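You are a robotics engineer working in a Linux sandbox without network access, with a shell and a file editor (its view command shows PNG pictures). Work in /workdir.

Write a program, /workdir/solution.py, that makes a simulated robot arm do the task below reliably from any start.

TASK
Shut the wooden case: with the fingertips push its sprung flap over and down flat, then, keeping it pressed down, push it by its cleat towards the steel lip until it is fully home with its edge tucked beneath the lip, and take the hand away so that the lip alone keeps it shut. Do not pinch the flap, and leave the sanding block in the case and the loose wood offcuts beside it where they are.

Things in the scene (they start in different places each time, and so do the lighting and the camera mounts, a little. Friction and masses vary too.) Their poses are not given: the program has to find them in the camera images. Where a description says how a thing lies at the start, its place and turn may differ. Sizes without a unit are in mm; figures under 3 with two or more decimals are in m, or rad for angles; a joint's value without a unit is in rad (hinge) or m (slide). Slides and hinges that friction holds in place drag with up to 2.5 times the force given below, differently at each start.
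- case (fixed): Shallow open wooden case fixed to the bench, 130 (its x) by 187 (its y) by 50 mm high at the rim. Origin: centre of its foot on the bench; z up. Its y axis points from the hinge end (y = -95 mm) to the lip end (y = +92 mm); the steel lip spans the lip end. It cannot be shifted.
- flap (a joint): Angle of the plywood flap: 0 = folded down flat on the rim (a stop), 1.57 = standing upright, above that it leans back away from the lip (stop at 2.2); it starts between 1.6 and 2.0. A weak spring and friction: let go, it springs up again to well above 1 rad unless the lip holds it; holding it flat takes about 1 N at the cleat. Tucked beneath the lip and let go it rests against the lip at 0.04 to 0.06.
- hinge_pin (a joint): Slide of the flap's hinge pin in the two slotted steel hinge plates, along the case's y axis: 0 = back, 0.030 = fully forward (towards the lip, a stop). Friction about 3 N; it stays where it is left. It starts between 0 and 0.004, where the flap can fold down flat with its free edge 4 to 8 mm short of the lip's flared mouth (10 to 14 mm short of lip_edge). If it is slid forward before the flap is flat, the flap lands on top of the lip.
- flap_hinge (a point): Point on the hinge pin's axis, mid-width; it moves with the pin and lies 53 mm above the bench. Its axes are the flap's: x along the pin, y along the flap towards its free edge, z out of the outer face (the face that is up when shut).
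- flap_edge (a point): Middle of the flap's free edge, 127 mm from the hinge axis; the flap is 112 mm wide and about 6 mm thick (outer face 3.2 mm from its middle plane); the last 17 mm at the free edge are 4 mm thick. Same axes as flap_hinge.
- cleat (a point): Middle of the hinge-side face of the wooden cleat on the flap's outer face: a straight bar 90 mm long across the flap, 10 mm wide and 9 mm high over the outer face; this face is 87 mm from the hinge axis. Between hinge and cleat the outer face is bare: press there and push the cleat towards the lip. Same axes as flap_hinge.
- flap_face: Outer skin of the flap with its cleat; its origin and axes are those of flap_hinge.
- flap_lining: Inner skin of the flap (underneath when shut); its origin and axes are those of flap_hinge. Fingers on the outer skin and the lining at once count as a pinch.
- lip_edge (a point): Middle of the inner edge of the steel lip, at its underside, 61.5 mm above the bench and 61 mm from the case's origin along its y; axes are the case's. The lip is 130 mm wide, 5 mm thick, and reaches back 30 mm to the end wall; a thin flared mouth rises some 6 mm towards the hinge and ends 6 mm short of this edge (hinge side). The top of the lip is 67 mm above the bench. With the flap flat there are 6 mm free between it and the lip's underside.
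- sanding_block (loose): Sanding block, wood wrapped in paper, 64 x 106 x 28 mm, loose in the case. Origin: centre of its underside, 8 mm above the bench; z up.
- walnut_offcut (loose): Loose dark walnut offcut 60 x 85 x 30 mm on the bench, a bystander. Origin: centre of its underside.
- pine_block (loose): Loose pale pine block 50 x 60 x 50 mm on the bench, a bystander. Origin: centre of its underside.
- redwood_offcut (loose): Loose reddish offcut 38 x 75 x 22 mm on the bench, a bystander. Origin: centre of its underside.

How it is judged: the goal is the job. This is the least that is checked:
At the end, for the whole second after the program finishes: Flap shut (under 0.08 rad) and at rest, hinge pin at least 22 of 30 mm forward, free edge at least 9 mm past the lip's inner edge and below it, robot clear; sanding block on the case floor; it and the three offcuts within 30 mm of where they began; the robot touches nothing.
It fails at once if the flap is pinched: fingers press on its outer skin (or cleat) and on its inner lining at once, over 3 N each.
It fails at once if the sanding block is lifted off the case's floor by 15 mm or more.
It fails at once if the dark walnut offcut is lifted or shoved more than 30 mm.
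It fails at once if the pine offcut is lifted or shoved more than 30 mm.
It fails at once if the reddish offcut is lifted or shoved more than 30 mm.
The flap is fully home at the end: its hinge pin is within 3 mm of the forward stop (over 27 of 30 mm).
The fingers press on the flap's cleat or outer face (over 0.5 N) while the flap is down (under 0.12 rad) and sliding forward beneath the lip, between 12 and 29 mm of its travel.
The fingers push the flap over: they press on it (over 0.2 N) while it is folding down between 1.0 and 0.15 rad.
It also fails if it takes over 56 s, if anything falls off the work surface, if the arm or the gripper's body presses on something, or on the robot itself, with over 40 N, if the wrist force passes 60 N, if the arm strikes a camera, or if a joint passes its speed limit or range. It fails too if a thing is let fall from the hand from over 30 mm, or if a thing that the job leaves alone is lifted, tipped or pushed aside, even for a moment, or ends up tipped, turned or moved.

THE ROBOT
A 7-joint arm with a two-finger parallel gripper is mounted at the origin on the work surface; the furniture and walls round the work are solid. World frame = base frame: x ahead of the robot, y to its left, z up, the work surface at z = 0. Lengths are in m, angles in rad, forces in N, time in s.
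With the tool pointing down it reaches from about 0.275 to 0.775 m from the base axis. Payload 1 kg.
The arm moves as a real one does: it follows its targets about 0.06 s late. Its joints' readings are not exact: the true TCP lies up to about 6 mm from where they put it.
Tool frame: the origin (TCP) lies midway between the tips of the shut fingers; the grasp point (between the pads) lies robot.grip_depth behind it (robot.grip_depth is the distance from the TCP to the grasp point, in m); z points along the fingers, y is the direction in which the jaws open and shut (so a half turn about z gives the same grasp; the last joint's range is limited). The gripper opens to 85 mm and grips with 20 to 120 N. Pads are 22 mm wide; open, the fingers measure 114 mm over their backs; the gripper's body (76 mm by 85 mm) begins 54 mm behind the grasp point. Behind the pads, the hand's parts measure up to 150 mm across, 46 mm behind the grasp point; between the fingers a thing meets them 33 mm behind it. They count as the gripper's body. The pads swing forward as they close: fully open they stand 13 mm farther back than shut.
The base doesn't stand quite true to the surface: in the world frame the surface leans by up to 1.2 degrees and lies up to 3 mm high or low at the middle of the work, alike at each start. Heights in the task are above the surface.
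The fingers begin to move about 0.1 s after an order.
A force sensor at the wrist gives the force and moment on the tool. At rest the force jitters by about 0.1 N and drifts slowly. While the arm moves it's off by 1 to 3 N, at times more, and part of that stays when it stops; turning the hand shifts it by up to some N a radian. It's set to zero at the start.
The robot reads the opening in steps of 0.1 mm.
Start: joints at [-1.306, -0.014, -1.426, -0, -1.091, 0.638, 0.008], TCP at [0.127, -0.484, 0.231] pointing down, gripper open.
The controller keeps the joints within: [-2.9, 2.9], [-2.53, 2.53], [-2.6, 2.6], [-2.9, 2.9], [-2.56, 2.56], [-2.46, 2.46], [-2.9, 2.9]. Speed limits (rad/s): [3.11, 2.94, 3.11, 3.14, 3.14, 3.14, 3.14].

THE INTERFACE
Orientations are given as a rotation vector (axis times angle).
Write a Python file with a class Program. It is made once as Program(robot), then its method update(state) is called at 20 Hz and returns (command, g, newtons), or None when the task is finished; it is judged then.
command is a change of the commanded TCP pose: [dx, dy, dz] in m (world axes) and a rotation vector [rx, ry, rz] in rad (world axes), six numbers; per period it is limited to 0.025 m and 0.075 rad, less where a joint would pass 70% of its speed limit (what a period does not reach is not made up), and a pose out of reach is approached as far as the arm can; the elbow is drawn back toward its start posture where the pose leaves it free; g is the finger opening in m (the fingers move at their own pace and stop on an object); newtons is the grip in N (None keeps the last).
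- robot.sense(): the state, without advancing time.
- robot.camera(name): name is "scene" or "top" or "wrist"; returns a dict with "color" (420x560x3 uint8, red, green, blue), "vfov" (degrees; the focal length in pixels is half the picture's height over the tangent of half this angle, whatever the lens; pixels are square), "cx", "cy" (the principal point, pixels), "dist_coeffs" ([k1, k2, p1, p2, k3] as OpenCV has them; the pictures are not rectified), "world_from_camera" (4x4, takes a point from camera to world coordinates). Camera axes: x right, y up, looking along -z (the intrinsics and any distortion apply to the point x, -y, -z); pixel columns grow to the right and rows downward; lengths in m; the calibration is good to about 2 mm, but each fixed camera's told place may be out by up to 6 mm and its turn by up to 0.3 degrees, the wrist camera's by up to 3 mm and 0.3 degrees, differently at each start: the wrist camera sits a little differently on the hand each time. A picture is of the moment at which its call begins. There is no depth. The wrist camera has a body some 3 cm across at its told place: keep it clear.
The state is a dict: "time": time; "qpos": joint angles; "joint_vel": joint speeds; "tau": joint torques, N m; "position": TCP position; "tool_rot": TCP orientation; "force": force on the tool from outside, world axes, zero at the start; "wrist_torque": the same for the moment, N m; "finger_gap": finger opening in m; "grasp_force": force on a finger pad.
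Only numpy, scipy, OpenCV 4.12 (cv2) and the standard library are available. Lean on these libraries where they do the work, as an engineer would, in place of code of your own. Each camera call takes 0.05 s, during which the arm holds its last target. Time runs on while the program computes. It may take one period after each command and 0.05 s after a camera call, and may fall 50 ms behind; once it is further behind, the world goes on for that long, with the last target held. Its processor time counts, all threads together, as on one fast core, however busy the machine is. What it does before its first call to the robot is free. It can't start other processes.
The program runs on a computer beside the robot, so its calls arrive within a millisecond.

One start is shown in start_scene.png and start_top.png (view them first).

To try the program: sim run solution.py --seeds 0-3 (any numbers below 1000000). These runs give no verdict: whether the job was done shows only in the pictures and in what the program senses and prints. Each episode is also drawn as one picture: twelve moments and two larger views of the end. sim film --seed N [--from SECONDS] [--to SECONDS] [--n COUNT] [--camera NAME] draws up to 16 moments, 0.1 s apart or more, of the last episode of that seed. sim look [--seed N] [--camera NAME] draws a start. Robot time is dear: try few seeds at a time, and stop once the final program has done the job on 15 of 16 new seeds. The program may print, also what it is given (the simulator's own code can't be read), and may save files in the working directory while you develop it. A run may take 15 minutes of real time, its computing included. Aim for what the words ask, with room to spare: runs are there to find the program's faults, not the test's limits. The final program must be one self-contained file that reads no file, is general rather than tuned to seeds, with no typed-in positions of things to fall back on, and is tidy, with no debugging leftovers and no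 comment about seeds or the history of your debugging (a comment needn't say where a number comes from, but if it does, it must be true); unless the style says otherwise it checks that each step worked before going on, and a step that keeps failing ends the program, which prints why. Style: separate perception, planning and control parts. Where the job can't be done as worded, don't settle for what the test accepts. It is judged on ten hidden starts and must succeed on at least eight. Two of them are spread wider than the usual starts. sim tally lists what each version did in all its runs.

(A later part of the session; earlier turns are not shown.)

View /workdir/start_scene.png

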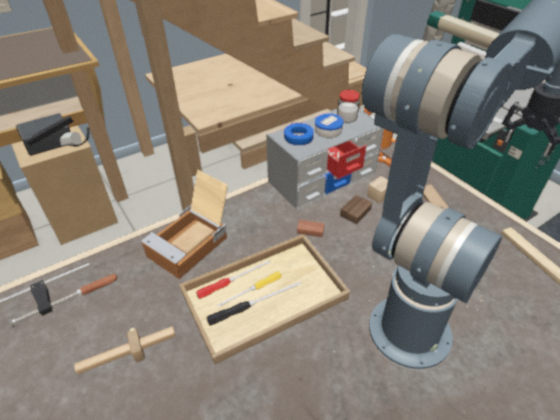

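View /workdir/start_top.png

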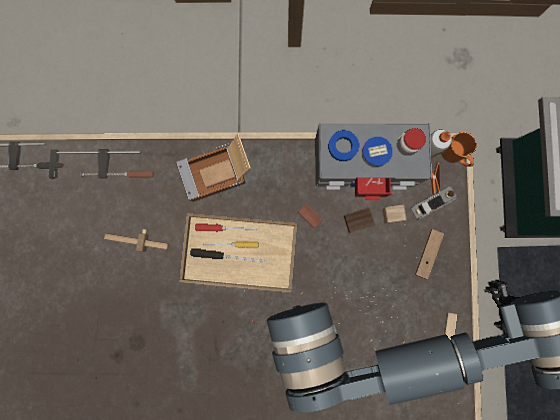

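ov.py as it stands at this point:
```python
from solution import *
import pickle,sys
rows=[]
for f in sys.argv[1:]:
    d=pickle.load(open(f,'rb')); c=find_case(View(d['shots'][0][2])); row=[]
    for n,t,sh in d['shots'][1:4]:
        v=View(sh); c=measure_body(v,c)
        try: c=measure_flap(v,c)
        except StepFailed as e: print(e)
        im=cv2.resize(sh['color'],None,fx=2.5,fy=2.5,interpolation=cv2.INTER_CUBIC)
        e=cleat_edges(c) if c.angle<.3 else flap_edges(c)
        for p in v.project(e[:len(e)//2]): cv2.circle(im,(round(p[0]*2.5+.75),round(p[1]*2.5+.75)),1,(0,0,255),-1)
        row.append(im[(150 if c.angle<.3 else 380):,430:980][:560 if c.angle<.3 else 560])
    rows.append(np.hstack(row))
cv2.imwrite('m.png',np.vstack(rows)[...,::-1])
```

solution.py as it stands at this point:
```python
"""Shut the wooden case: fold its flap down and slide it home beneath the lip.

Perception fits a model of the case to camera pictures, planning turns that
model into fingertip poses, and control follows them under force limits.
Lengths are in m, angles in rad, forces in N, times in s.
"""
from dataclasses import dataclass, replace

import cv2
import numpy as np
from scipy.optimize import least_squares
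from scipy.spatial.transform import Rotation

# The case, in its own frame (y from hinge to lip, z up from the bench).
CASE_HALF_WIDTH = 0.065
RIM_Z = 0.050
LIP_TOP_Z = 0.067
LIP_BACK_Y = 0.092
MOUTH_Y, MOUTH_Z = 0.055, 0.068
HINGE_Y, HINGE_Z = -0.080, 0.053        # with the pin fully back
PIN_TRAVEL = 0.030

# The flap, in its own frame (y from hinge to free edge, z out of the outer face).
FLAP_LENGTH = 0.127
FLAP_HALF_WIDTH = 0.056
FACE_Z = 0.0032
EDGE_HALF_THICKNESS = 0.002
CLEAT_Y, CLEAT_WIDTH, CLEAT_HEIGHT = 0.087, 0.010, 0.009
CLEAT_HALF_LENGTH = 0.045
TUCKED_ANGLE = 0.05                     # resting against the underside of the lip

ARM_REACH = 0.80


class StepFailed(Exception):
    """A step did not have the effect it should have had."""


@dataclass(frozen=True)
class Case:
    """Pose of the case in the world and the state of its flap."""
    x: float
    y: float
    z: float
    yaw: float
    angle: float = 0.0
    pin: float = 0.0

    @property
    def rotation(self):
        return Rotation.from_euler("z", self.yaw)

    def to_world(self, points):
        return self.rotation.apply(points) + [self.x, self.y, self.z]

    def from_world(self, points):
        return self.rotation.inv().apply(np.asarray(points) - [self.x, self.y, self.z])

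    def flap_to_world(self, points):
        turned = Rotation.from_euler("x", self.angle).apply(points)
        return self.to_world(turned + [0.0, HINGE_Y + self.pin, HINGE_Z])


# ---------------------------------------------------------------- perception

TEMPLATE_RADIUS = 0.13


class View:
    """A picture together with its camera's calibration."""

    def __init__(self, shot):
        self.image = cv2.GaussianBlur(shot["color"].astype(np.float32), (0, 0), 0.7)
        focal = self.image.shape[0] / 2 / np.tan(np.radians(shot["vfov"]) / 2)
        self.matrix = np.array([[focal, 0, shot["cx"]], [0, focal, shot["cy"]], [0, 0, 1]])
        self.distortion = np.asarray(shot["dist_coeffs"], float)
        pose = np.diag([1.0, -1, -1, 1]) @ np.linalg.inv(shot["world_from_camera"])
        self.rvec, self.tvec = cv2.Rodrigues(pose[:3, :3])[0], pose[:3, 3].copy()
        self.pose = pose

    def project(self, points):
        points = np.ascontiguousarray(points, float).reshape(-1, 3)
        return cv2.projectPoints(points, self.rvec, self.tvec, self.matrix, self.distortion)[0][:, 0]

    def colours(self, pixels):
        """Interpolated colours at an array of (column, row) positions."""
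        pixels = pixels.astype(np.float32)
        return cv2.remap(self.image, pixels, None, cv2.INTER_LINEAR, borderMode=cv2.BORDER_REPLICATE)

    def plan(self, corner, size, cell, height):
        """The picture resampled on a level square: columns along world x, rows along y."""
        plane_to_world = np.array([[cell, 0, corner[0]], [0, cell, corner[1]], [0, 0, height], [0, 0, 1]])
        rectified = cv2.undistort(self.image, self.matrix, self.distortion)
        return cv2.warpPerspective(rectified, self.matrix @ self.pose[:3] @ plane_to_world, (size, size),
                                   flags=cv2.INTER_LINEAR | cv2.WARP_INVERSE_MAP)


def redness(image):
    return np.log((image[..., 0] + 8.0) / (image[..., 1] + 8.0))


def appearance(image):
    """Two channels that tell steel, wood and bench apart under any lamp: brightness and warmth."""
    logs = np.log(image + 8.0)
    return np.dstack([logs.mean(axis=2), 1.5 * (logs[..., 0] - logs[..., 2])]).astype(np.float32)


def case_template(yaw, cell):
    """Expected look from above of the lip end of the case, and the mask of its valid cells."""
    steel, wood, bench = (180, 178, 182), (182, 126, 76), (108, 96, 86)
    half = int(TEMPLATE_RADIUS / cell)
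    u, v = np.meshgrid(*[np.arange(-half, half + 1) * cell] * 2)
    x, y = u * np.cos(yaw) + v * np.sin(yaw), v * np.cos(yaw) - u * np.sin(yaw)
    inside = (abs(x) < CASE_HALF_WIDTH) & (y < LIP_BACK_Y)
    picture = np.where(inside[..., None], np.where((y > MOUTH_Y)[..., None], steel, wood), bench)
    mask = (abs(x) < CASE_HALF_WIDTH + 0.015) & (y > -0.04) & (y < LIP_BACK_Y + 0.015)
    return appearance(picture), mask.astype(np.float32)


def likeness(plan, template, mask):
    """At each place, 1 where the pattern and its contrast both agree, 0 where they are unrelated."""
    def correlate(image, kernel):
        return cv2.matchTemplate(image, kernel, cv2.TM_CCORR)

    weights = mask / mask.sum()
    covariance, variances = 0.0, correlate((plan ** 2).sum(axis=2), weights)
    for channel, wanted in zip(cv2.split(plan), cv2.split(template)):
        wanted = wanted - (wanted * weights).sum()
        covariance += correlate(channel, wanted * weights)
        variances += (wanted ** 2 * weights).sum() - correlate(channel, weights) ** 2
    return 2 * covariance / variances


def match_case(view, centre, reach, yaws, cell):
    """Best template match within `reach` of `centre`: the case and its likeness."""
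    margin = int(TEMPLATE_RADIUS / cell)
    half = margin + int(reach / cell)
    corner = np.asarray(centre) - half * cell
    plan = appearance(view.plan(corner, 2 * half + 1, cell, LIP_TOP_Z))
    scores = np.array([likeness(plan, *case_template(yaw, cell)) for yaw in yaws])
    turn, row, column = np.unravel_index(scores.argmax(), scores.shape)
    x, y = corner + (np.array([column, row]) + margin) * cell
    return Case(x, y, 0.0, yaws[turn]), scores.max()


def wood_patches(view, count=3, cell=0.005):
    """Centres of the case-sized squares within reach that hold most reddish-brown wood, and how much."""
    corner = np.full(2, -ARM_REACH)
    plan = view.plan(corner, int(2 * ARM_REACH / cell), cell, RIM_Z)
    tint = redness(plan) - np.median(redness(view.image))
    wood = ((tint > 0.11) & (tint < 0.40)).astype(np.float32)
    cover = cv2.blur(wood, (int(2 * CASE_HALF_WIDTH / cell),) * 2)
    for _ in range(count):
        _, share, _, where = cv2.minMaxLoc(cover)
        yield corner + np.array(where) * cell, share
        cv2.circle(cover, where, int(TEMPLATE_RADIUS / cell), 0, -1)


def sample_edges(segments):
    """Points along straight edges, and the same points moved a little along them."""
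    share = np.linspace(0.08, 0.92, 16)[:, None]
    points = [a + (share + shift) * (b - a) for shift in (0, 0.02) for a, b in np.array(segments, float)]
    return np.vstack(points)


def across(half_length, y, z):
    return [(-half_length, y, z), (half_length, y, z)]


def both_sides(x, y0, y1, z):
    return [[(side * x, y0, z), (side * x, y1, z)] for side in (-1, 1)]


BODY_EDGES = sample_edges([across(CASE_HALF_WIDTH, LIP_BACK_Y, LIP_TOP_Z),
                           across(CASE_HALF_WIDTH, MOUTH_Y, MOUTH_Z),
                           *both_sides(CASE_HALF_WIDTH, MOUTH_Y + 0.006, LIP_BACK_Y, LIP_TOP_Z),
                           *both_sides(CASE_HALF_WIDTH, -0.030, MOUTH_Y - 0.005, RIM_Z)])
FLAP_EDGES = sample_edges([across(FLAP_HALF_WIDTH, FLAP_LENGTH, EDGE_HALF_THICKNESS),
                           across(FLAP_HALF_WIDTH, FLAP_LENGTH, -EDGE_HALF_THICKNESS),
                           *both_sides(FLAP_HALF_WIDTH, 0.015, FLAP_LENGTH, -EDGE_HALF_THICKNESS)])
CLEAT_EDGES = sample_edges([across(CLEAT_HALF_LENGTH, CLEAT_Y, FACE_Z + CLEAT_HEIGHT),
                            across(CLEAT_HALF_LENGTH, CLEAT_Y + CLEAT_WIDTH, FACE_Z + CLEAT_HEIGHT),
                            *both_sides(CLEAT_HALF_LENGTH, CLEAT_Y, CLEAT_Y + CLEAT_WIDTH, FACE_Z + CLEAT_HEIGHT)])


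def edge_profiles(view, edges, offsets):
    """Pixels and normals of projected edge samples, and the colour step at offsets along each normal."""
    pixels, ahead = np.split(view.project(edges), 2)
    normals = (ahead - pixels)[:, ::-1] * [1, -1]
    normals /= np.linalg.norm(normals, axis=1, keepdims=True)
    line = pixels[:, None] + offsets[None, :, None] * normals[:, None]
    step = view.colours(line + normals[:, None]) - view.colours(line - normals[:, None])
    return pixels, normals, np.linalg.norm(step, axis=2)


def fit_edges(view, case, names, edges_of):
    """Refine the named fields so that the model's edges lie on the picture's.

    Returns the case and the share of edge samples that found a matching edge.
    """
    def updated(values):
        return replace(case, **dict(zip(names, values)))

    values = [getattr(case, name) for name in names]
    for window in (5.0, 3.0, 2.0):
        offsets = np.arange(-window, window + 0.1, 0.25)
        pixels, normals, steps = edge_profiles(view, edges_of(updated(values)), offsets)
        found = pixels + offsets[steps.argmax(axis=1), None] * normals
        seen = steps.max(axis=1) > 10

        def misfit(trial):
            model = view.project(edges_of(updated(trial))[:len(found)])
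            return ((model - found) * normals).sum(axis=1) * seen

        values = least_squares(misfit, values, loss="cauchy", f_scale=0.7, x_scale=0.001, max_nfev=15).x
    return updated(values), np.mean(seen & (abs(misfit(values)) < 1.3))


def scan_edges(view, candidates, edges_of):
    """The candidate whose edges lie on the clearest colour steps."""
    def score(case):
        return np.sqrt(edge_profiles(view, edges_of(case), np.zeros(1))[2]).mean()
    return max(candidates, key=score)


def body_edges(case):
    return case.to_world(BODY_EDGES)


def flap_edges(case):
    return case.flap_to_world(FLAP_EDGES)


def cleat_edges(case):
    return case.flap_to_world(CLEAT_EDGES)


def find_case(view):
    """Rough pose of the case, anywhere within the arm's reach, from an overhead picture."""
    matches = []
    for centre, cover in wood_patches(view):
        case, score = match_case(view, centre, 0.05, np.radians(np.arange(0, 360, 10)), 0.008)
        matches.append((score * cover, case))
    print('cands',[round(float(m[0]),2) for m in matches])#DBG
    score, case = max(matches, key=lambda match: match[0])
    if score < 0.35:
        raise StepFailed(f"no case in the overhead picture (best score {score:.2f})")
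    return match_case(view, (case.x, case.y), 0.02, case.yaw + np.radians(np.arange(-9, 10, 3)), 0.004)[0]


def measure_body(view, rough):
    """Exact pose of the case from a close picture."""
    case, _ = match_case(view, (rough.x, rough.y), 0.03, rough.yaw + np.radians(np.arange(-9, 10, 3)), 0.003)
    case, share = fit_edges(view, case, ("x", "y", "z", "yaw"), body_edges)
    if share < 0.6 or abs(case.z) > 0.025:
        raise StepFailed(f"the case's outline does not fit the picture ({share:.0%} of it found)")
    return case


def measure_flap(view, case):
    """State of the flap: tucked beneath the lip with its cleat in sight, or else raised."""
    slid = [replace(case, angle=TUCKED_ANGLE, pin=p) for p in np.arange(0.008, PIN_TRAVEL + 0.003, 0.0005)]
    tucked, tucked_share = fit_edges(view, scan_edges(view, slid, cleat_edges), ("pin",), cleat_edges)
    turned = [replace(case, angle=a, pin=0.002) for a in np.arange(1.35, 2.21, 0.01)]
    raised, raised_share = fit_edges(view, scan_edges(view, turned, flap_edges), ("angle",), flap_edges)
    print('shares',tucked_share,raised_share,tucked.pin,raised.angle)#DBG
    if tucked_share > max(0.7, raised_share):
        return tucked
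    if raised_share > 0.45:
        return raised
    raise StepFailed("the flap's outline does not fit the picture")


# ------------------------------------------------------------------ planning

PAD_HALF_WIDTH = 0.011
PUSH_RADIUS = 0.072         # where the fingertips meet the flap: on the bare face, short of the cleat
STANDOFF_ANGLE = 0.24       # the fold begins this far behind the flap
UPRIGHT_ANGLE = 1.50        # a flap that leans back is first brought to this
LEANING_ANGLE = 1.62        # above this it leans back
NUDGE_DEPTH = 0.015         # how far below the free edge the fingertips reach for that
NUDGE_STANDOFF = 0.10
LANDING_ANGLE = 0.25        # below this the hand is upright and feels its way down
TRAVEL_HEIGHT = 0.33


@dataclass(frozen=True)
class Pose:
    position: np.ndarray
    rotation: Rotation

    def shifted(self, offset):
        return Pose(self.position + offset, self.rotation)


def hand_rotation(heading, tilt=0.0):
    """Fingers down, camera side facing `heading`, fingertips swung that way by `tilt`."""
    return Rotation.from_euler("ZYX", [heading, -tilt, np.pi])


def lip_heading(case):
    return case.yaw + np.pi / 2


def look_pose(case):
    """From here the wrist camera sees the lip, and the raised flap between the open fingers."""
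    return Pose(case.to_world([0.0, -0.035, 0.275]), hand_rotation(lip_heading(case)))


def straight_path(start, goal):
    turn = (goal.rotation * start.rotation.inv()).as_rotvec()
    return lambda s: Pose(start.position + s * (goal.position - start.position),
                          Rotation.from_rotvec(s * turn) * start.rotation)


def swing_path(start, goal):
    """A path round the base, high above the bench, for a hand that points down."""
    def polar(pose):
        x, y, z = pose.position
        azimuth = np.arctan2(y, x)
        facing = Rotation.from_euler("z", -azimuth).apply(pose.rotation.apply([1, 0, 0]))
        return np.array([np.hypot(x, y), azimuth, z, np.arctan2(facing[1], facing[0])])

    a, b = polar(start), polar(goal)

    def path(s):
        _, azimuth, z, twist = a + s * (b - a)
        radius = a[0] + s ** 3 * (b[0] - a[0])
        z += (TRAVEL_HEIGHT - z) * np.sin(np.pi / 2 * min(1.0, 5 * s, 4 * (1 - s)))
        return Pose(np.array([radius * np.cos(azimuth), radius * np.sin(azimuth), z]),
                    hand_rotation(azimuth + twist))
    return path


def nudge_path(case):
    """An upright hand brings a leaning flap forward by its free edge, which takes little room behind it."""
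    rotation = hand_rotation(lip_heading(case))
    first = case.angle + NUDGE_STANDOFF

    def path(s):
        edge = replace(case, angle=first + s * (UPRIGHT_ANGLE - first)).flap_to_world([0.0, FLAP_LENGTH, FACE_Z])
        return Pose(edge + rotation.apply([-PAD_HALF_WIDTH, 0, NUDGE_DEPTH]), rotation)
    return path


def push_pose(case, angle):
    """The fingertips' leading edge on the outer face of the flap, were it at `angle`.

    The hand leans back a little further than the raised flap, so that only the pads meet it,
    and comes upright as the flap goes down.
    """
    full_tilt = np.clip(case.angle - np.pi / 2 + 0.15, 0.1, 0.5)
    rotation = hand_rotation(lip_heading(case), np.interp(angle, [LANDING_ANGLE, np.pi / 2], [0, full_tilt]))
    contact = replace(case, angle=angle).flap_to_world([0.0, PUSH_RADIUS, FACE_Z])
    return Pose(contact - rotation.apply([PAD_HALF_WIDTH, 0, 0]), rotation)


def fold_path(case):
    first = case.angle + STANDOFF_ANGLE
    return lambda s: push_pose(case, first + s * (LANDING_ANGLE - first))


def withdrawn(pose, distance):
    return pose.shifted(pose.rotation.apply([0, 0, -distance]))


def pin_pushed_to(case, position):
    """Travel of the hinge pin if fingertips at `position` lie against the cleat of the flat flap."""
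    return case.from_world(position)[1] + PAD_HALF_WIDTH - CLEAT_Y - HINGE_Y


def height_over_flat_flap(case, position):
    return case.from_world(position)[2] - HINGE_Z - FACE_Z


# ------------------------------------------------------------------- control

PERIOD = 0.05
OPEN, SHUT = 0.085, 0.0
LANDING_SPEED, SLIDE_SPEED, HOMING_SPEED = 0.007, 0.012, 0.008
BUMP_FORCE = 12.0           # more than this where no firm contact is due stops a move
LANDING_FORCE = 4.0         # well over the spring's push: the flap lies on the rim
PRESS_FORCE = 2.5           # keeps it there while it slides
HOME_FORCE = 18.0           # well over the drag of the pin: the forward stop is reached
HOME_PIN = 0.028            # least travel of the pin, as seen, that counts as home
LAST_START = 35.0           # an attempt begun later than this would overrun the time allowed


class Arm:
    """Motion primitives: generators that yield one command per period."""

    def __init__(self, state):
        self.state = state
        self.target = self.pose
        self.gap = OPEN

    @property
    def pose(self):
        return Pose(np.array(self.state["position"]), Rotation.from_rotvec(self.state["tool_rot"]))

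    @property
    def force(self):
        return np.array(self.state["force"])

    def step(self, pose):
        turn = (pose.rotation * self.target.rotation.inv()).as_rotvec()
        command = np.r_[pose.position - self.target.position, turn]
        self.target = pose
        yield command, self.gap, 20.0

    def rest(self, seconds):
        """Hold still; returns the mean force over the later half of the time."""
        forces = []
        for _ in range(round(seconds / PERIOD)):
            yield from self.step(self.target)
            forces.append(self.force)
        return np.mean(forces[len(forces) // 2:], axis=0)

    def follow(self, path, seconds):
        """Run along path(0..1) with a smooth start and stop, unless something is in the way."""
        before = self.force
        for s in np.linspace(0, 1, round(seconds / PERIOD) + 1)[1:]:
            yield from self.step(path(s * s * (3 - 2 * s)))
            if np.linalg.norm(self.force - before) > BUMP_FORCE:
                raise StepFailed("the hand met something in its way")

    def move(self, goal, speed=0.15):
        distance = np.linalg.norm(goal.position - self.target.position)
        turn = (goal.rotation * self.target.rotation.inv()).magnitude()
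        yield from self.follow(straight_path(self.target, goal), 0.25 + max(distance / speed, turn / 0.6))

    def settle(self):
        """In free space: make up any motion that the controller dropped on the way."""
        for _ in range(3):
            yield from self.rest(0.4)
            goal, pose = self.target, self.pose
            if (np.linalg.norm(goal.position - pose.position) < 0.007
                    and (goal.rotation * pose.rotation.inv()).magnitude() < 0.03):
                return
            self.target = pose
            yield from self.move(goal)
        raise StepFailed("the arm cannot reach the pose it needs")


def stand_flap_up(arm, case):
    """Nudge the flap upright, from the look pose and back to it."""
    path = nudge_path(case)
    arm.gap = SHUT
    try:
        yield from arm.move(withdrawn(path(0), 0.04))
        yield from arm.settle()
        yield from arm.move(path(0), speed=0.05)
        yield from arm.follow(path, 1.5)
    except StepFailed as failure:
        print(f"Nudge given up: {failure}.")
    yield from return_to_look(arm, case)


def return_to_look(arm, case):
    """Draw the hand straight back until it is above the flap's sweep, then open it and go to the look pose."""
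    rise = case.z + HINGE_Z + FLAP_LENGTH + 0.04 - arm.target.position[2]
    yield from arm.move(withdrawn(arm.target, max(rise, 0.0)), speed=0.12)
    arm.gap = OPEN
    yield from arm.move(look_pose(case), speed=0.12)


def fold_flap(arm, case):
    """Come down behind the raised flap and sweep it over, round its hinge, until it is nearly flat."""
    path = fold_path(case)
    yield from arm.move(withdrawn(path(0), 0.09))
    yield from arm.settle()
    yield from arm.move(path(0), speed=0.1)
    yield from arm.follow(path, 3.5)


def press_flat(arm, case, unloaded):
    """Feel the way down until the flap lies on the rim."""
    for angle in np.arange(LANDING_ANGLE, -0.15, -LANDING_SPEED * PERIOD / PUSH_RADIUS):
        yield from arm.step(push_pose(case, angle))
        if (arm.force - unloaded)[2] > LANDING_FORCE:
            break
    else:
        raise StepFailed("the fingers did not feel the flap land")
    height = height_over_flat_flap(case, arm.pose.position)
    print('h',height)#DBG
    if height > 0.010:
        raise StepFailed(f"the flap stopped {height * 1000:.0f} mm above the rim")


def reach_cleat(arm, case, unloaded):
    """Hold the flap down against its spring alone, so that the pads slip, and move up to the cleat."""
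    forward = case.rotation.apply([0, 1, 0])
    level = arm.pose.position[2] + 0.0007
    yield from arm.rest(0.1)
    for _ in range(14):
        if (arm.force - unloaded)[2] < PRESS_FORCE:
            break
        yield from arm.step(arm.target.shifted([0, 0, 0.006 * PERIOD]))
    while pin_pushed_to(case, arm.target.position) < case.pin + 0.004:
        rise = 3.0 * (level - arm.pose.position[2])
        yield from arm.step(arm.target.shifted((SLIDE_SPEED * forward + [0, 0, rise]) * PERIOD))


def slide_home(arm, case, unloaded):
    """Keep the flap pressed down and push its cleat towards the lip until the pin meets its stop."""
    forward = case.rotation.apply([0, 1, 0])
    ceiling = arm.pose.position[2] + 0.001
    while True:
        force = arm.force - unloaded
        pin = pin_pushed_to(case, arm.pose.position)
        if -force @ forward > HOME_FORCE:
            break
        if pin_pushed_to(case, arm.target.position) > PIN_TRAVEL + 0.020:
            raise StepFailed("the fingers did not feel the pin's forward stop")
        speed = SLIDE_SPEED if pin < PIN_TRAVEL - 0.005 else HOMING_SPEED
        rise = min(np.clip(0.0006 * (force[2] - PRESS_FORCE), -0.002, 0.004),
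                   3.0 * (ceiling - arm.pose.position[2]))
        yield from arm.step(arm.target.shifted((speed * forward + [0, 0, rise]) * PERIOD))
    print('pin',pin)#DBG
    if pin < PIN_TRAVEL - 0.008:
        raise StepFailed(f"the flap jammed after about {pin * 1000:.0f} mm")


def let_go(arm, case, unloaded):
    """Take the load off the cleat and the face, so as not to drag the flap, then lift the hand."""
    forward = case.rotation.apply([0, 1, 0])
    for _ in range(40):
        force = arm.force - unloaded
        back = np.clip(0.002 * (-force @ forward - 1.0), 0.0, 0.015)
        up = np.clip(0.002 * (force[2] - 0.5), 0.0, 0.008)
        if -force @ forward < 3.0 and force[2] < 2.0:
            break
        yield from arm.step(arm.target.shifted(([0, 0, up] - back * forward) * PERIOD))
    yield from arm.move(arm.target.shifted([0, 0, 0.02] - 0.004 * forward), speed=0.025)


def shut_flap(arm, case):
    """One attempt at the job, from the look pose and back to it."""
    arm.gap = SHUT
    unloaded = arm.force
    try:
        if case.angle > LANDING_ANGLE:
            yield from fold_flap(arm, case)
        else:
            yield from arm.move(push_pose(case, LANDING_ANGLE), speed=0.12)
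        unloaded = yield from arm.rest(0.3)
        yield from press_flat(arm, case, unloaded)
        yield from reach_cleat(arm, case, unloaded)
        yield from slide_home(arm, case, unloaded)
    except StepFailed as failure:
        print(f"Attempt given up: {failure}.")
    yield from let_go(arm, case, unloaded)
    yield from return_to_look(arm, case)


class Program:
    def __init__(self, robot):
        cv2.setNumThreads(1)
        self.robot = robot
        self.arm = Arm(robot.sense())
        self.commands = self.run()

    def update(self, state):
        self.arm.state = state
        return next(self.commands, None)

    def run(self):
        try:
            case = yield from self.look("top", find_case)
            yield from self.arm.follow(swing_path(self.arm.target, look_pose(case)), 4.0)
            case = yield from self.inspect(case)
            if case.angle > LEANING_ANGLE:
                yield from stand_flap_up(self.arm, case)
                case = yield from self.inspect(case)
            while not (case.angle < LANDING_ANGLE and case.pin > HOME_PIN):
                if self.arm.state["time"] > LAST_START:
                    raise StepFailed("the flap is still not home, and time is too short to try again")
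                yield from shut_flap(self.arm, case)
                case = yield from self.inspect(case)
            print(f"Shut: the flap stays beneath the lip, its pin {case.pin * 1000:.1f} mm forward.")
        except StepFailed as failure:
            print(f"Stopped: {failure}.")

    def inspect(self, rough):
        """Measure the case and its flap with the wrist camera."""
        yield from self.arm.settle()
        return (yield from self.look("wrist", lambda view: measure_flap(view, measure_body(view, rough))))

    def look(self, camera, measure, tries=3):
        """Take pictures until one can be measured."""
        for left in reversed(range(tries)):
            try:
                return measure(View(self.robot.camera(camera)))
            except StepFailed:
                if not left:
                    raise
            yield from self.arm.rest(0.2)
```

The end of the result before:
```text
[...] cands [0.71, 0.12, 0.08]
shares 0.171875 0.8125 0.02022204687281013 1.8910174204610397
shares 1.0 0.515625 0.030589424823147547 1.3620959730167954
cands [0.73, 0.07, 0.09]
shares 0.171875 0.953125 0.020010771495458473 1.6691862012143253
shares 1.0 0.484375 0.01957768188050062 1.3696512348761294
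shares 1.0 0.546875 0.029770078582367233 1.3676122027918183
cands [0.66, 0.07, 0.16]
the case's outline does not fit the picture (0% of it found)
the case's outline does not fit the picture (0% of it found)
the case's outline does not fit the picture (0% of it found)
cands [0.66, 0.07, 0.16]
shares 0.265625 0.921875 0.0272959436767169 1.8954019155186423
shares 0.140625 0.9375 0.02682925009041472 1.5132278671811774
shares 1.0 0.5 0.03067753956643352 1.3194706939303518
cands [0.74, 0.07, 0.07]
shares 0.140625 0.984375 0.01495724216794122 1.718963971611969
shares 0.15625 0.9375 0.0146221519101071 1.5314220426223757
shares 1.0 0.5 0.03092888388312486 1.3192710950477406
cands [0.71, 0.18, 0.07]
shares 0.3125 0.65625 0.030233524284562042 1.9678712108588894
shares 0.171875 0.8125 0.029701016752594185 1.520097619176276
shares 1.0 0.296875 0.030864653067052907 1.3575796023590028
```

```bash
cd /workdir; sed -i 's/HOME_PIN = 0.028 /HOME_PIN = 0.029 /' solution.py
(cat solution.py; cat <<'E'

_pf=press_flat; _n=[0]
def press_flat(arm,case,unloaded):
    _n[0]+=1
    yield from _pf(arm,case,unloaded)
    if _n[0]==1: raise StepFailed('injected')
E
cat devtail.py) > devB.py; sim run devB.py --seeds 36; python3 ov.py $(ls data/r_* | tail -1) >/dev/null; sed -i '/#DBG/d' solution.py; cat solution.py
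```

View /workdir/m.png

```text
seed 36: ran (38.4 s, 1.2 s of it while the program computed)
  peaks (forces smoothed over 0.04 s; joint_speed as a share of its limit): {'wrist_N': 9.42, 'joint_speed': 0.19}
  printed:
    cands [0.8, 0.29, 0.1]
    shares 0.140625 0.84375 0.023757792620176646 1.8834236439461256
    shares 0.125 0.890625 0.024344878073777262 1.4994326826060957
    h 0.0030066483777255056
    Attempt given up: injected.
    shares 0.15625 0.34375 0.02383694506433333 1.3561529058863822
    shares 0.15625 0.46875 0.024145437789640154 1.317706356318689
    h 0.011860930611019603
    Attempt given up: the flap stopped 12 mm above the rim.
    shares 0.15625 0.46875 0.024052531673736634 1.318299773984369
    Stopped: the flap is still not home, and time is too short to try again.
    data/r_1799222501620353971.pkl
seed 36 drawn, picture: /workdir/pics/film_13_36.png
1 run
"""Shut the wooden case: fold its flap down and slide it home beneath the lip.

Perception fits a model of the case to camera pictures, planning turns that
model into fingertip poses, and control follows them under force limits.
Lengths are in m, angles in rad, forces in N, times in s.
"""
from dataclasses import dataclass, replace

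import cv2
import numpy as np
from scipy.optimize import least_squares
from scipy.spatial.transform import Rotation

# The case, in its own frame (y from hinge to lip, z up from the bench).
CASE_HALF_WIDTH = 0.065
RIM_Z = 0.050
LIP_TOP_Z = 0.067
LIP_BACK_Y = 0.092
MOUTH_Y, MOUTH_Z = 0.055, 0.068
HINGE_Y, HINGE_Z = -0.080, 0.053        # with the pin fully back
PIN_TRAVEL = 0.030

# The flap, in its own frame (y from hinge to free edge, z out of the outer face).
FLAP_LENGTH = 0.127
FLAP_HALF_WIDTH = 0.056
FACE_Z = 0.0032
EDGE_HALF_THICKNESS = 0.002
CLEAT_Y, CLEAT_WIDTH, CLEAT_HEIGHT = 0.087, 0.010, 0.009
CLEAT_HALF_LENGTH = 0.045
TUCKED_ANGLE = 0.05                     # resting against the underside of the lip

ARM_REACH = 0.80


class StepFailed(Exception):
    """A step did not have the effect it should have had."""


@dataclass(frozen=True)
class Case:
    """Pose of the case in the world and the state of its flap."""
    x: float
    y: float
    z: float
    yaw: float
    angle: float = 0.0
    pin: float = 0.0

    @property
    def rotation(self):
        return Rotation.from_euler("z", self.yaw)

    def to_world(self, points):
        return self.rotation.apply(points) + [self.x, self.y, self.z]

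    def from_world(self, points):
        return self.rotation.inv().apply(np.asarray(points) - [self.x, self.y, self.z])

    def flap_to_world(self, points):
        turned = Rotation.from_euler("x", self.angle).apply(points)
        return self.to_world(turned + [0.0, HINGE_Y + self.pin, HINGE_Z])


# ---------------------------------------------------------------- perception

TEMPLATE_RADIUS = 0.13


class View:
    """A picture together with its camera's calibration."""

    def __init__(self, shot):
        self.image = cv2.GaussianBlur(shot["color"].astype(np.float32), (0, 0), 0.7)
        focal = self.image.shape[0] / 2 / np.tan(np.radians(shot["vfov"]) / 2)
        self.matrix = np.array([[focal, 0, shot["cx"]], [0, focal, shot["cy"]], [0, 0, 1]])
        self.distortion = np.asarray(shot["dist_coeffs"], float)
        pose = np.diag([1.0, -1, -1, 1]) @ np.linalg.inv(shot["world_from_camera"])
        self.rvec, self.tvec = cv2.Rodrigues(pose[:3, :3])[0], pose[:3, 3].copy()
        self.pose = pose

    def project(self, points):
        points = np.ascontiguousarray(points, float).reshape(-1, 3)
        return cv2.projectPoints(points, self.rvec, self.tvec, self.matrix, self.distortion)[0][:, 0]

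    def colours(self, pixels):
        """Interpolated colours at an array of (column, row) positions."""
        pixels = pixels.astype(np.float32)
        return cv2.remap(self.image, pixels, None, cv2.INTER_LINEAR, borderMode=cv2.BORDER_REPLICATE)

    def plan(self, corner, size, cell, height):
        """The picture resampled on a level square: columns along world x, rows along y."""
        plane_to_world = np.array([[cell, 0, corner[0]], [0, cell, corner[1]], [0, 0, height], [0, 0, 1]])
        rectified = cv2.undistort(self.image, self.matrix, self.distortion)
        return cv2.warpPerspective(rectified, self.matrix @ self.pose[:3] @ plane_to_world, (size, size),
                                   flags=cv2.INTER_LINEAR | cv2.WARP_INVERSE_MAP)


def redness(image):
    return np.log((image[..., 0] + 8.0) / (image[..., 1] + 8.0))


def appearance(image):
    """Two channels that tell steel, wood and bench apart under any lamp: brightness and warmth."""
    logs = np.log(image + 8.0)
    return np.dstack([logs.mean(axis=2), 1.5 * (logs[..., 0] - logs[..., 2])]).astype(np.float32)


def case_template(yaw, cell):
    """Expected look from above of the lip end of the case, and the mask of its valid cells."""
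    steel, wood, bench = (180, 178, 182), (182, 126, 76), (108, 96, 86)
    half = int(TEMPLATE_RADIUS / cell)
    u, v = np.meshgrid(*[np.arange(-half, half + 1) * cell] * 2)
    x, y = u * np.cos(yaw) + v * np.sin(yaw), v * np.cos(yaw) - u * np.sin(yaw)
    inside = (abs(x) < CASE_HALF_WIDTH) & (y < LIP_BACK_Y)
    picture = np.where(inside[..., None], np.where((y > MOUTH_Y)[..., None], steel, wood), bench)
    mask = (abs(x) < CASE_HALF_WIDTH + 0.015) & (y > -0.04) & (y < LIP_BACK_Y + 0.015)
    return appearance(picture), mask.astype(np.float32)


def likeness(plan, template, mask):
    """At each place, 1 where the pattern and its contrast both agree, 0 where they are unrelated."""
    def correlate(image, kernel):
        return cv2.matchTemplate(image, kernel, cv2.TM_CCORR)

    weights = mask / mask.sum()
    covariance, variances = 0.0, correlate((plan ** 2).sum(axis=2), weights)
    for channel, wanted in zip(cv2.split(plan), cv2.split(template)):
        wanted = wanted - (wanted * weights).sum()
        covariance += correlate(channel, wanted * weights)
        variances += (wanted ** 2 * weights).sum() - correlate(channel, weights) ** 2
    return 2 * covariance / variances


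def match_case(view, centre, reach, yaws, cell):
    """Best template match within `reach` of `centre`: the case and its likeness."""
    margin = int(TEMPLATE_RADIUS / cell)
    half = margin + int(reach / cell)
    corner = np.asarray(centre) - half * cell
    plan = appearance(view.plan(corner, 2 * half + 1, cell, LIP_TOP_Z))
    scores = np.array([likeness(plan, *case_template(yaw, cell)) for yaw in yaws])
    turn, row, column = np.unravel_index(scores.argmax(), scores.shape)
    x, y = corner + (np.array([column, row]) + margin) * cell
    return Case(x, y, 0.0, yaws[turn]), scores.max()


def wood_patches(view, count=3, cell=0.005):
    """Centres of the case-sized squares within reach that hold most reddish-brown wood, and how much."""
    corner = np.full(2, -ARM_REACH)
    plan = view.plan(corner, int(2 * ARM_REACH / cell), cell, RIM_Z)
    tint = redness(plan) - np.median(redness(view.image))
    wood = ((tint > 0.11) & (tint < 0.40)).astype(np.float32)
    cover = cv2.blur(wood, (int(2 * CASE_HALF_WIDTH / cell),) * 2)
    for _ in range(count):
        _, share, _, where = cv2.minMaxLoc(cover)
        yield corner + np.array(where) * cell, share
        cv2.circle(cover, where, int(TEMPLATE_RADIUS / cell), 0, -1)


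def sample_edges(segments):
    """Points along straight edges, and the same points moved a little along them."""
    share = np.linspace(0.08, 0.92, 16)[:, None]
    points = [a + (share + shift) * (b - a) for shift in (0, 0.02) for a, b in np.array(segments, float)]
    return np.vstack(points)


def across(half_length, y, z):
    return [(-half_length, y, z), (half_length, y, z)]


def both_sides(x, y0, y1, z):
    return [[(side * x, y0, z), (side * x, y1, z)] for side in (-1, 1)]


BODY_EDGES = sample_edges([across(CASE_HALF_WIDTH, LIP_BACK_Y, LIP_TOP_Z),
                           across(CASE_HALF_WIDTH, MOUTH_Y, MOUTH_Z),
                           *both_sides(CASE_HALF_WIDTH, MOUTH_Y + 0.006, LIP_BACK_Y, LIP_TOP_Z),
                           *both_sides(CASE_HALF_WIDTH, -0.030, MOUTH_Y - 0.005, RIM_Z)])
FLAP_EDGES = sample_edges([across(FLAP_HALF_WIDTH, FLAP_LENGTH, EDGE_HALF_THICKNESS),
                           across(FLAP_HALF_WIDTH, FLAP_LENGTH, -EDGE_HALF_THICKNESS),
                           *both_sides(FLAP_HALF_WIDTH, 0.015, FLAP_LENGTH, -EDGE_HALF_THICKNESS)])
CLEAT_EDGES = sample_edges([across(CLEAT_HALF_LENGTH, CLEAT_Y, FACE_Z + CLEAT_HEIGHT),
                            across(CLEAT_HALF_LENGTH, CLEAT_Y + CLEAT_WIDTH, FACE_Z + CLEAT_HEIGHT),
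                            *both_sides(CLEAT_HALF_LENGTH, CLEAT_Y, CLEAT_Y + CLEAT_WIDTH, FACE_Z + CLEAT_HEIGHT)])


def edge_profiles(view, edges, offsets):
    """Pixels and normals of projected edge samples, and the colour step at offsets along each normal."""
    pixels, ahead = np.split(view.project(edges), 2)
    normals = (ahead - pixels)[:, ::-1] * [1, -1]
    normals /= np.linalg.norm(normals, axis=1, keepdims=True)
    line = pixels[:, None] + offsets[None, :, None] * normals[:, None]
    step = view.colours(line + normals[:, None]) - view.colours(line - normals[:, None])
    return pixels, normals, np.linalg.norm(step, axis=2)


def fit_edges(view, case, names, edges_of):
    """Refine the named fields so that the model's edges lie on the picture's.

    Returns the case and the share of edge samples that found a matching edge.
    """
    def updated(values):
        return replace(case, **dict(zip(names, values)))

    values = [getattr(case, name) for name in names]
    for window in (5.0, 3.0, 2.0):
        offsets = np.arange(-window, window + 0.1, 0.25)
        pixels, normals, steps = edge_profiles(view, edges_of(updated(values)), offsets)
        found = pixels + offsets[steps.argmax(axis=1), None] * normals
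        seen = steps.max(axis=1) > 10

        def misfit(trial):
            model = view.project(edges_of(updated(trial))[:len(found)])
            return ((model - found) * normals).sum(axis=1) * seen

        values = least_squares(misfit, values, loss="cauchy", f_scale=0.7, x_scale=0.001, max_nfev=15).x
    return updated(values), np.mean(seen & (abs(misfit(values)) < 1.3))


def scan_edges(view, candidates, edges_of):
    """The candidate whose edges lie on the clearest colour steps."""
    def score(case):
        return np.sqrt(edge_profiles(view, edges_of(case), np.zeros(1))[2]).mean()
    return max(candidates, key=score)


def body_edges(case):
    return case.to_world(BODY_EDGES)


def flap_edges(case):
    return case.flap_to_world(FLAP_EDGES)


def cleat_edges(case):
    return case.flap_to_world(CLEAT_EDGES)


def find_case(view):
    """Rough pose of the case, anywhere within the arm's reach, from an overhead picture."""
    matches = []
    for centre, cover in wood_patches(view):
        case, score = match_case(view, centre, 0.05, np.radians(np.arange(0, 360, 10)), 0.008)
        matches.append((score * cover, case))
    score, case = max(matches, key=lambda match: match[0])
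    if score < 0.35:
        raise StepFailed(f"no case in the overhead picture (best score {score:.2f})")
    return match_case(view, (case.x, case.y), 0.02, case.yaw + np.radians(np.arange(-9, 10, 3)), 0.004)[0]


def measure_body(view, rough):
    """Exact pose of the case from a close picture."""
    case, _ = match_case(view, (rough.x, rough.y), 0.03, rough.yaw + np.radians(np.arange(-9, 10, 3)), 0.003)
    case, share = fit_edges(view, case, ("x", "y", "z", "yaw"), body_edges)
    if share < 0.6 or abs(case.z) > 0.025:
        raise StepFailed(f"the case's outline does not fit the picture ({share:.0%} of it found)")
    return case


def measure_flap(view, case):
    """State of the flap: tucked beneath the lip with its cleat in sight, or else raised."""
    slid = [replace(case, angle=TUCKED_ANGLE, pin=p) for p in np.arange(0.008, PIN_TRAVEL + 0.003, 0.0005)]
    tucked, tucked_share = fit_edges(view, scan_edges(view, slid, cleat_edges), ("pin",), cleat_edges)
    turned = [replace(case, angle=a, pin=0.002) for a in np.arange(1.35, 2.21, 0.01)]
    raised, raised_share = fit_edges(view, scan_edges(view, turned, flap_edges), ("angle",), flap_edges)
    if tucked_share > max(0.7, raised_share):
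        return tucked
    if raised_share > 0.45:
        return raised
    raise StepFailed("the flap's outline does not fit the picture")


# ------------------------------------------------------------------ planning

PAD_HALF_WIDTH = 0.011
PUSH_RADIUS = 0.072         # where the fingertips meet the flap: on the bare face, short of the cleat
STANDOFF_ANGLE = 0.24       # the fold begins this far behind the flap
UPRIGHT_ANGLE = 1.50        # a flap that leans back is first brought to this
LEANING_ANGLE = 1.62        # above this it leans back
NUDGE_DEPTH = 0.015         # how far below the free edge the fingertips reach for that
NUDGE_STANDOFF = 0.10
LANDING_ANGLE = 0.25        # below this the hand is upright and feels its way down
TRAVEL_HEIGHT = 0.33


@dataclass(frozen=True)
class Pose:
    position: np.ndarray
    rotation: Rotation

    def shifted(self, offset):
        return Pose(self.position + offset, self.rotation)


def hand_rotation(heading, tilt=0.0):
    """Fingers down, camera side facing `heading`, fingertips swung that way by `tilt`."""
    return Rotation.from_euler("ZYX", [heading, -tilt, np.pi])


def lip_heading(case):
    return case.yaw + np.pi / 2


def look_pose(case):
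    """From here the wrist camera sees the lip, and the raised flap between the open fingers."""
    return Pose(case.to_world([0.0, -0.035, 0.275]), hand_rotation(lip_heading(case)))


def straight_path(start, goal):
    turn = (goal.rotation * start.rotation.inv()).as_rotvec()
    return lambda s: Pose(start.position + s * (goal.position - start.position),
                          Rotation.from_rotvec(s * turn) * start.rotation)


def swing_path(start, goal):
    """A path round the base, high above the bench, for a hand that points down."""
    def polar(pose):
        x, y, z = pose.position
        azimuth = np.arctan2(y, x)
        facing = Rotation.from_euler("z", -azimuth).apply(pose.rotation.apply([1, 0, 0]))
        return np.array([np.hypot(x, y), azimuth, z, np.arctan2(facing[1], facing[0])])

    a, b = polar(start), polar(goal)

    def path(s):
        _, azimuth, z, twist = a + s * (b - a)
        radius = a[0] + s ** 3 * (b[0] - a[0])
        z += (TRAVEL_HEIGHT - z) * np.sin(np.pi / 2 * min(1.0, 5 * s, 4 * (1 - s)))
        return Pose(np.array([radius * np.cos(azimuth), radius * np.sin(azimuth), z]),
                    hand_rotation(azimuth + twist))
    return path


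def nudge_path(case):
    """An upright hand brings a leaning flap forward by its free edge, which takes little room behind it."""
    rotation = hand_rotation(lip_heading(case))
    first = case.angle + NUDGE_STANDOFF

    def path(s):
        edge = replace(case, angle=first + s * (UPRIGHT_ANGLE - first)).flap_to_world([0.0, FLAP_LENGTH, FACE_Z])
        return Pose(edge + rotation.apply([-PAD_HALF_WIDTH, 0, NUDGE_DEPTH]), rotation)
    return path


def push_pose(case, angle):
    """The fingertips' leading edge on the outer face of the flap, were it at `angle`.

    The hand leans back a little further than the raised flap, so that only the pads meet it,
    and comes upright as the flap goes down.
    """
    full_tilt = np.clip(case.angle - np.pi / 2 + 0.15, 0.1, 0.5)
    rotation = hand_rotation(lip_heading(case), np.interp(angle, [LANDING_ANGLE, np.pi / 2], [0, full_tilt]))
    contact = replace(case, angle=angle).flap_to_world([0.0, PUSH_RADIUS, FACE_Z])
    return Pose(contact - rotation.apply([PAD_HALF_WIDTH, 0, 0]), rotation)


def fold_path(case):
    first = case.angle + STANDOFF_ANGLE
    return lambda s: push_pose(case, first + s * (LANDING_ANGLE - first))


def withdrawn(pose, distance):
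    return pose.shifted(pose.rotation.apply([0, 0, -distance]))


def pin_pushed_to(case, position):
    """Travel of the hinge pin if fingertips at `position` lie against the cleat of the flat flap."""
    return case.from_world(position)[1] + PAD_HALF_WIDTH - CLEAT_Y - HINGE_Y


def height_over_flat_flap(case, position):
    return case.from_world(position)[2] - HINGE_Z - FACE_Z


# ------------------------------------------------------------------- control

PERIOD = 0.05
OPEN, SHUT = 0.085, 0.0
LANDING_SPEED, SLIDE_SPEED, HOMING_SPEED = 0.007, 0.012, 0.008
BUMP_FORCE = 12.0           # more than this where no firm contact is due stops a move
LANDING_FORCE = 4.0         # well over the spring's push: the flap lies on the rim
PRESS_FORCE = 2.5           # keeps it there while it slides
HOME_FORCE = 18.0           # well over the drag of the pin: the forward stop is reached
HOME_PIN = 0.029            # least travel of the pin, as seen, that counts as home
LAST_START = 35.0           # an attempt begun later than this would overrun the time allowed


class Arm:
    """Motion primitives: generators that yield one command per period."""

    def __init__(self, state):
        self.state = state
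        self.target = self.pose
        self.gap = OPEN

    @property
    def pose(self):
        return Pose(np.array(self.state["position"]), Rotation.from_rotvec(self.state["tool_rot"]))

    @property
    def force(self):
        return np.array(self.state["force"])

    def step(self, pose):
        turn = (pose.rotation * self.target.rotation.inv()).as_rotvec()
        command = np.r_[pose.position - self.target.position, turn]
        self.target = pose
        yield command, self.gap, 20.0

    def rest(self, seconds):
        """Hold still; returns the mean force over the later half of the time."""
        forces = []
        for _ in range(round(seconds / PERIOD)):
            yield from self.step(self.target)
            forces.append(self.force)
        return np.mean(forces[len(forces) // 2:], axis=0)

    def follow(self, path, seconds):
        """Run along path(0..1) with a smooth start and stop, unless something is in the way."""
        before = self.force
        for s in np.linspace(0, 1, round(seconds / PERIOD) + 1)[1:]:
            yield from self.step(path(s * s * (3 - 2 * s)))
            if np.linalg.norm(self.force - before) > BUMP_FORCE:
                raise StepFailed("the hand met something in its way")

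    def move(self, goal, speed=0.15):
        distance = np.linalg.norm(goal.position - self.target.position)
        turn = (goal.rotation * self.target.rotation.inv()).magnitude()
        yield from self.follow(straight_path(self.target, goal), 0.25 + max(distance / speed, turn / 0.6))

    def settle(self):
        """In free space: make up any motion that the controller dropped on the way."""
        for _ in range(3):
            yield from self.rest(0.4)
            goal, pose = self.target, self.pose
            if (np.linalg.norm(goal.position - pose.position) < 0.007
                    and (goal.rotation * pose.rotation.inv()).magnitude() < 0.03):
                return
            self.target = pose
            yield from self.move(goal)
        raise StepFailed("the arm cannot reach the pose it needs")


def stand_flap_up(arm, case):
    """Nudge the flap upright, from the look pose and back to it."""
    path = nudge_path(case)
    arm.gap = SHUT
    try:
        yield from arm.move(withdrawn(path(0), 0.04))
        yield from arm.settle()
        yield from arm.move(path(0), speed=0.05)
        yield from arm.follow(path, 1.5)
    except StepFailed as failure:
        print(f"Nudge given up: {failure}.")
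    yield from return_to_look(arm, case)


def return_to_look(arm, case):
    """Draw the hand straight back until it is above the flap's sweep, then open it and go to the look pose."""
    rise = case.z + HINGE_Z + FLAP_LENGTH + 0.04 - arm.target.position[2]
    yield from arm.move(withdrawn(arm.target, max(rise, 0.0)), speed=0.12)
    arm.gap = OPEN
    yield from arm.move(look_pose(case), speed=0.12)


def fold_flap(arm, case):
    """Come down behind the raised flap and sweep it over, round its hinge, until it is nearly flat."""
    path = fold_path(case)
    yield from arm.move(withdrawn(path(0), 0.09))
    yield from arm.settle()
    yield from arm.move(path(0), speed=0.1)
    yield from arm.follow(path, 3.5)


def press_flat(arm, case, unloaded):
    """Feel the way down until the flap lies on the rim."""
    for angle in np.arange(LANDING_ANGLE, -0.15, -LANDING_SPEED * PERIOD / PUSH_RADIUS):
        yield from arm.step(push_pose(case, angle))
        if (arm.force - unloaded)[2] > LANDING_FORCE:
            break
    else:
        raise StepFailed("the fingers did not feel the flap land")
    height = height_over_flat_flap(case, arm.pose.position)
    if height > 0.010:
        raise StepFailed(f"the flap stopped {height * 1000:.0f} mm above the rim")


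def reach_cleat(arm, case, unloaded):
    """Hold the flap down against its spring alone, so that the pads slip, and move up to the cleat."""
    forward = case.rotation.apply([0, 1, 0])
    level = arm.pose.position[2] + 0.0007
    yield from arm.rest(0.1)
    for _ in range(14):
        if (arm.force - unloaded)[2] < PRESS_FORCE:
            break
        yield from arm.step(arm.target.shifted([0, 0, 0.006 * PERIOD]))
    while pin_pushed_to(case, arm.target.position) < case.pin + 0.004:
        rise = 3.0 * (level - arm.pose.position[2])
        yield from arm.step(arm.target.shifted((SLIDE_SPEED * forward + [0, 0, rise]) * PERIOD))


def slide_home(arm, case, unloaded):
    """Keep the flap pressed down and push its cleat towards the lip until the pin meets its stop."""
    forward = case.rotation.apply([0, 1, 0])
    ceiling = arm.pose.position[2] + 0.001
    while True:
        force = arm.force - unloaded
        pin = pin_pushed_to(case, arm.pose.position)
        if -force @ forward > HOME_FORCE:
            break
        if pin_pushed_to(case, arm.target.position) > PIN_TRAVEL + 0.020:
            raise StepFailed("the fingers did not feel the pin's forward stop")
        speed = SLIDE_SPEED if pin < PIN_TRAVEL - 0.005 else HOMING_SPEED
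        rise = min(np.clip(0.0006 * (force[2] - PRESS_FORCE), -0.002, 0.004),
                   3.0 * (ceiling - arm.pose.position[2]))
        yield from arm.step(arm.target.shifted((speed * forward + [0, 0, rise]) * PERIOD))
    if pin < PIN_TRAVEL - 0.008:
        raise StepFailed(f"the flap jammed after about {pin * 1000:.0f} mm")


def let_go(arm, case, unloaded):
    """Take the load off the cleat and the face, so as not to drag the flap, then lift the hand."""
    forward = case.rotation.apply([0, 1, 0])
    for _ in range(40):
        force = arm.force - unloaded
        back = np.clip(0.002 * (-force @ forward - 1.0), 0.0, 0.015)
        up = np.clip(0.002 * (force[2] - 0.5), 0.0, 0.008)
        if -force @ forward < 3.0 and force[2] < 2.0:
            break
        yield from arm.step(arm.target.shifted(([0, 0, up] - back * forward) * PERIOD))
    yield from arm.move(arm.target.shifted([0, 0, 0.02] - 0.004 * forward), speed=0.025)


def shut_flap(arm, case):
    """One attempt at the job, from the look pose and back to it."""
    arm.gap = SHUT
    unloaded = arm.force
    try:
        if case.angle > LANDING_ANGLE:
            yield from fold_flap(arm, case)
        else:
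            yield from arm.move(push_pose(case, LANDING_ANGLE), speed=0.12)
        unloaded = yield from arm.rest(0.3)
        yield from press_flat(arm, case, unloaded)
        yield from reach_cleat(arm, case, unloaded)
        yield from slide_home(arm, case, unloaded)
    except StepFailed as failure:
        print(f"Attempt given up: {failure}.")
    yield from let_go(arm, case, unloaded)
    yield from return_to_look(arm, case)


class Program:
    def __init__(self, robot):
        cv2.setNumThreads(1)
        self.robot = robot
        self.arm = Arm(robot.sense())
        self.commands = self.run()

    def update(self, state):
        self.arm.state = state
        return next(self.commands, None)

    def run(self):
        try:
            case = yield from self.look("top", find_case)
            yield from self.arm.follow(swing_path(self.arm.target, look_pose(case)), 4.0)
            case = yield from self.inspect(case)
            if case.angle > LEANING_ANGLE:
                yield from stand_flap_up(self.arm, case)
                case = yield from self.inspect(case)
            while not (case.angle < LANDING_ANGLE and case.pin > HOME_PIN):
                if self.arm.state["time"] > LAST_START:
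                    raise StepFailed("the flap is still not home, and time is too short to try again")
                yield from shut_flap(self.arm, case)
                case = yield from self.inspect(case)
            print(f"Shut: the flap stays beneath the lip, its pin {case.pin * 1000:.1f} mm forward.")
        except StepFailed as failure:
            print(f"Stopped: {failure}.")

    def inspect(self, rough):
        """Measure the case and its flap with the wrist camera."""
        yield from self.arm.settle()
        return (yield from self.look("wrist", lambda view: measure_flap(view, measure_body(view, rough))))

    def look(self, camera, measure, tries=3):
        """Take pictures until one can be measured."""
        for left in reversed(range(tries)):
            try:
                return measure(View(self.robot.camera(camera)))
            except StepFailed:
                if not left:
                    raise
            yield from self.arm.rest(0.2)
```

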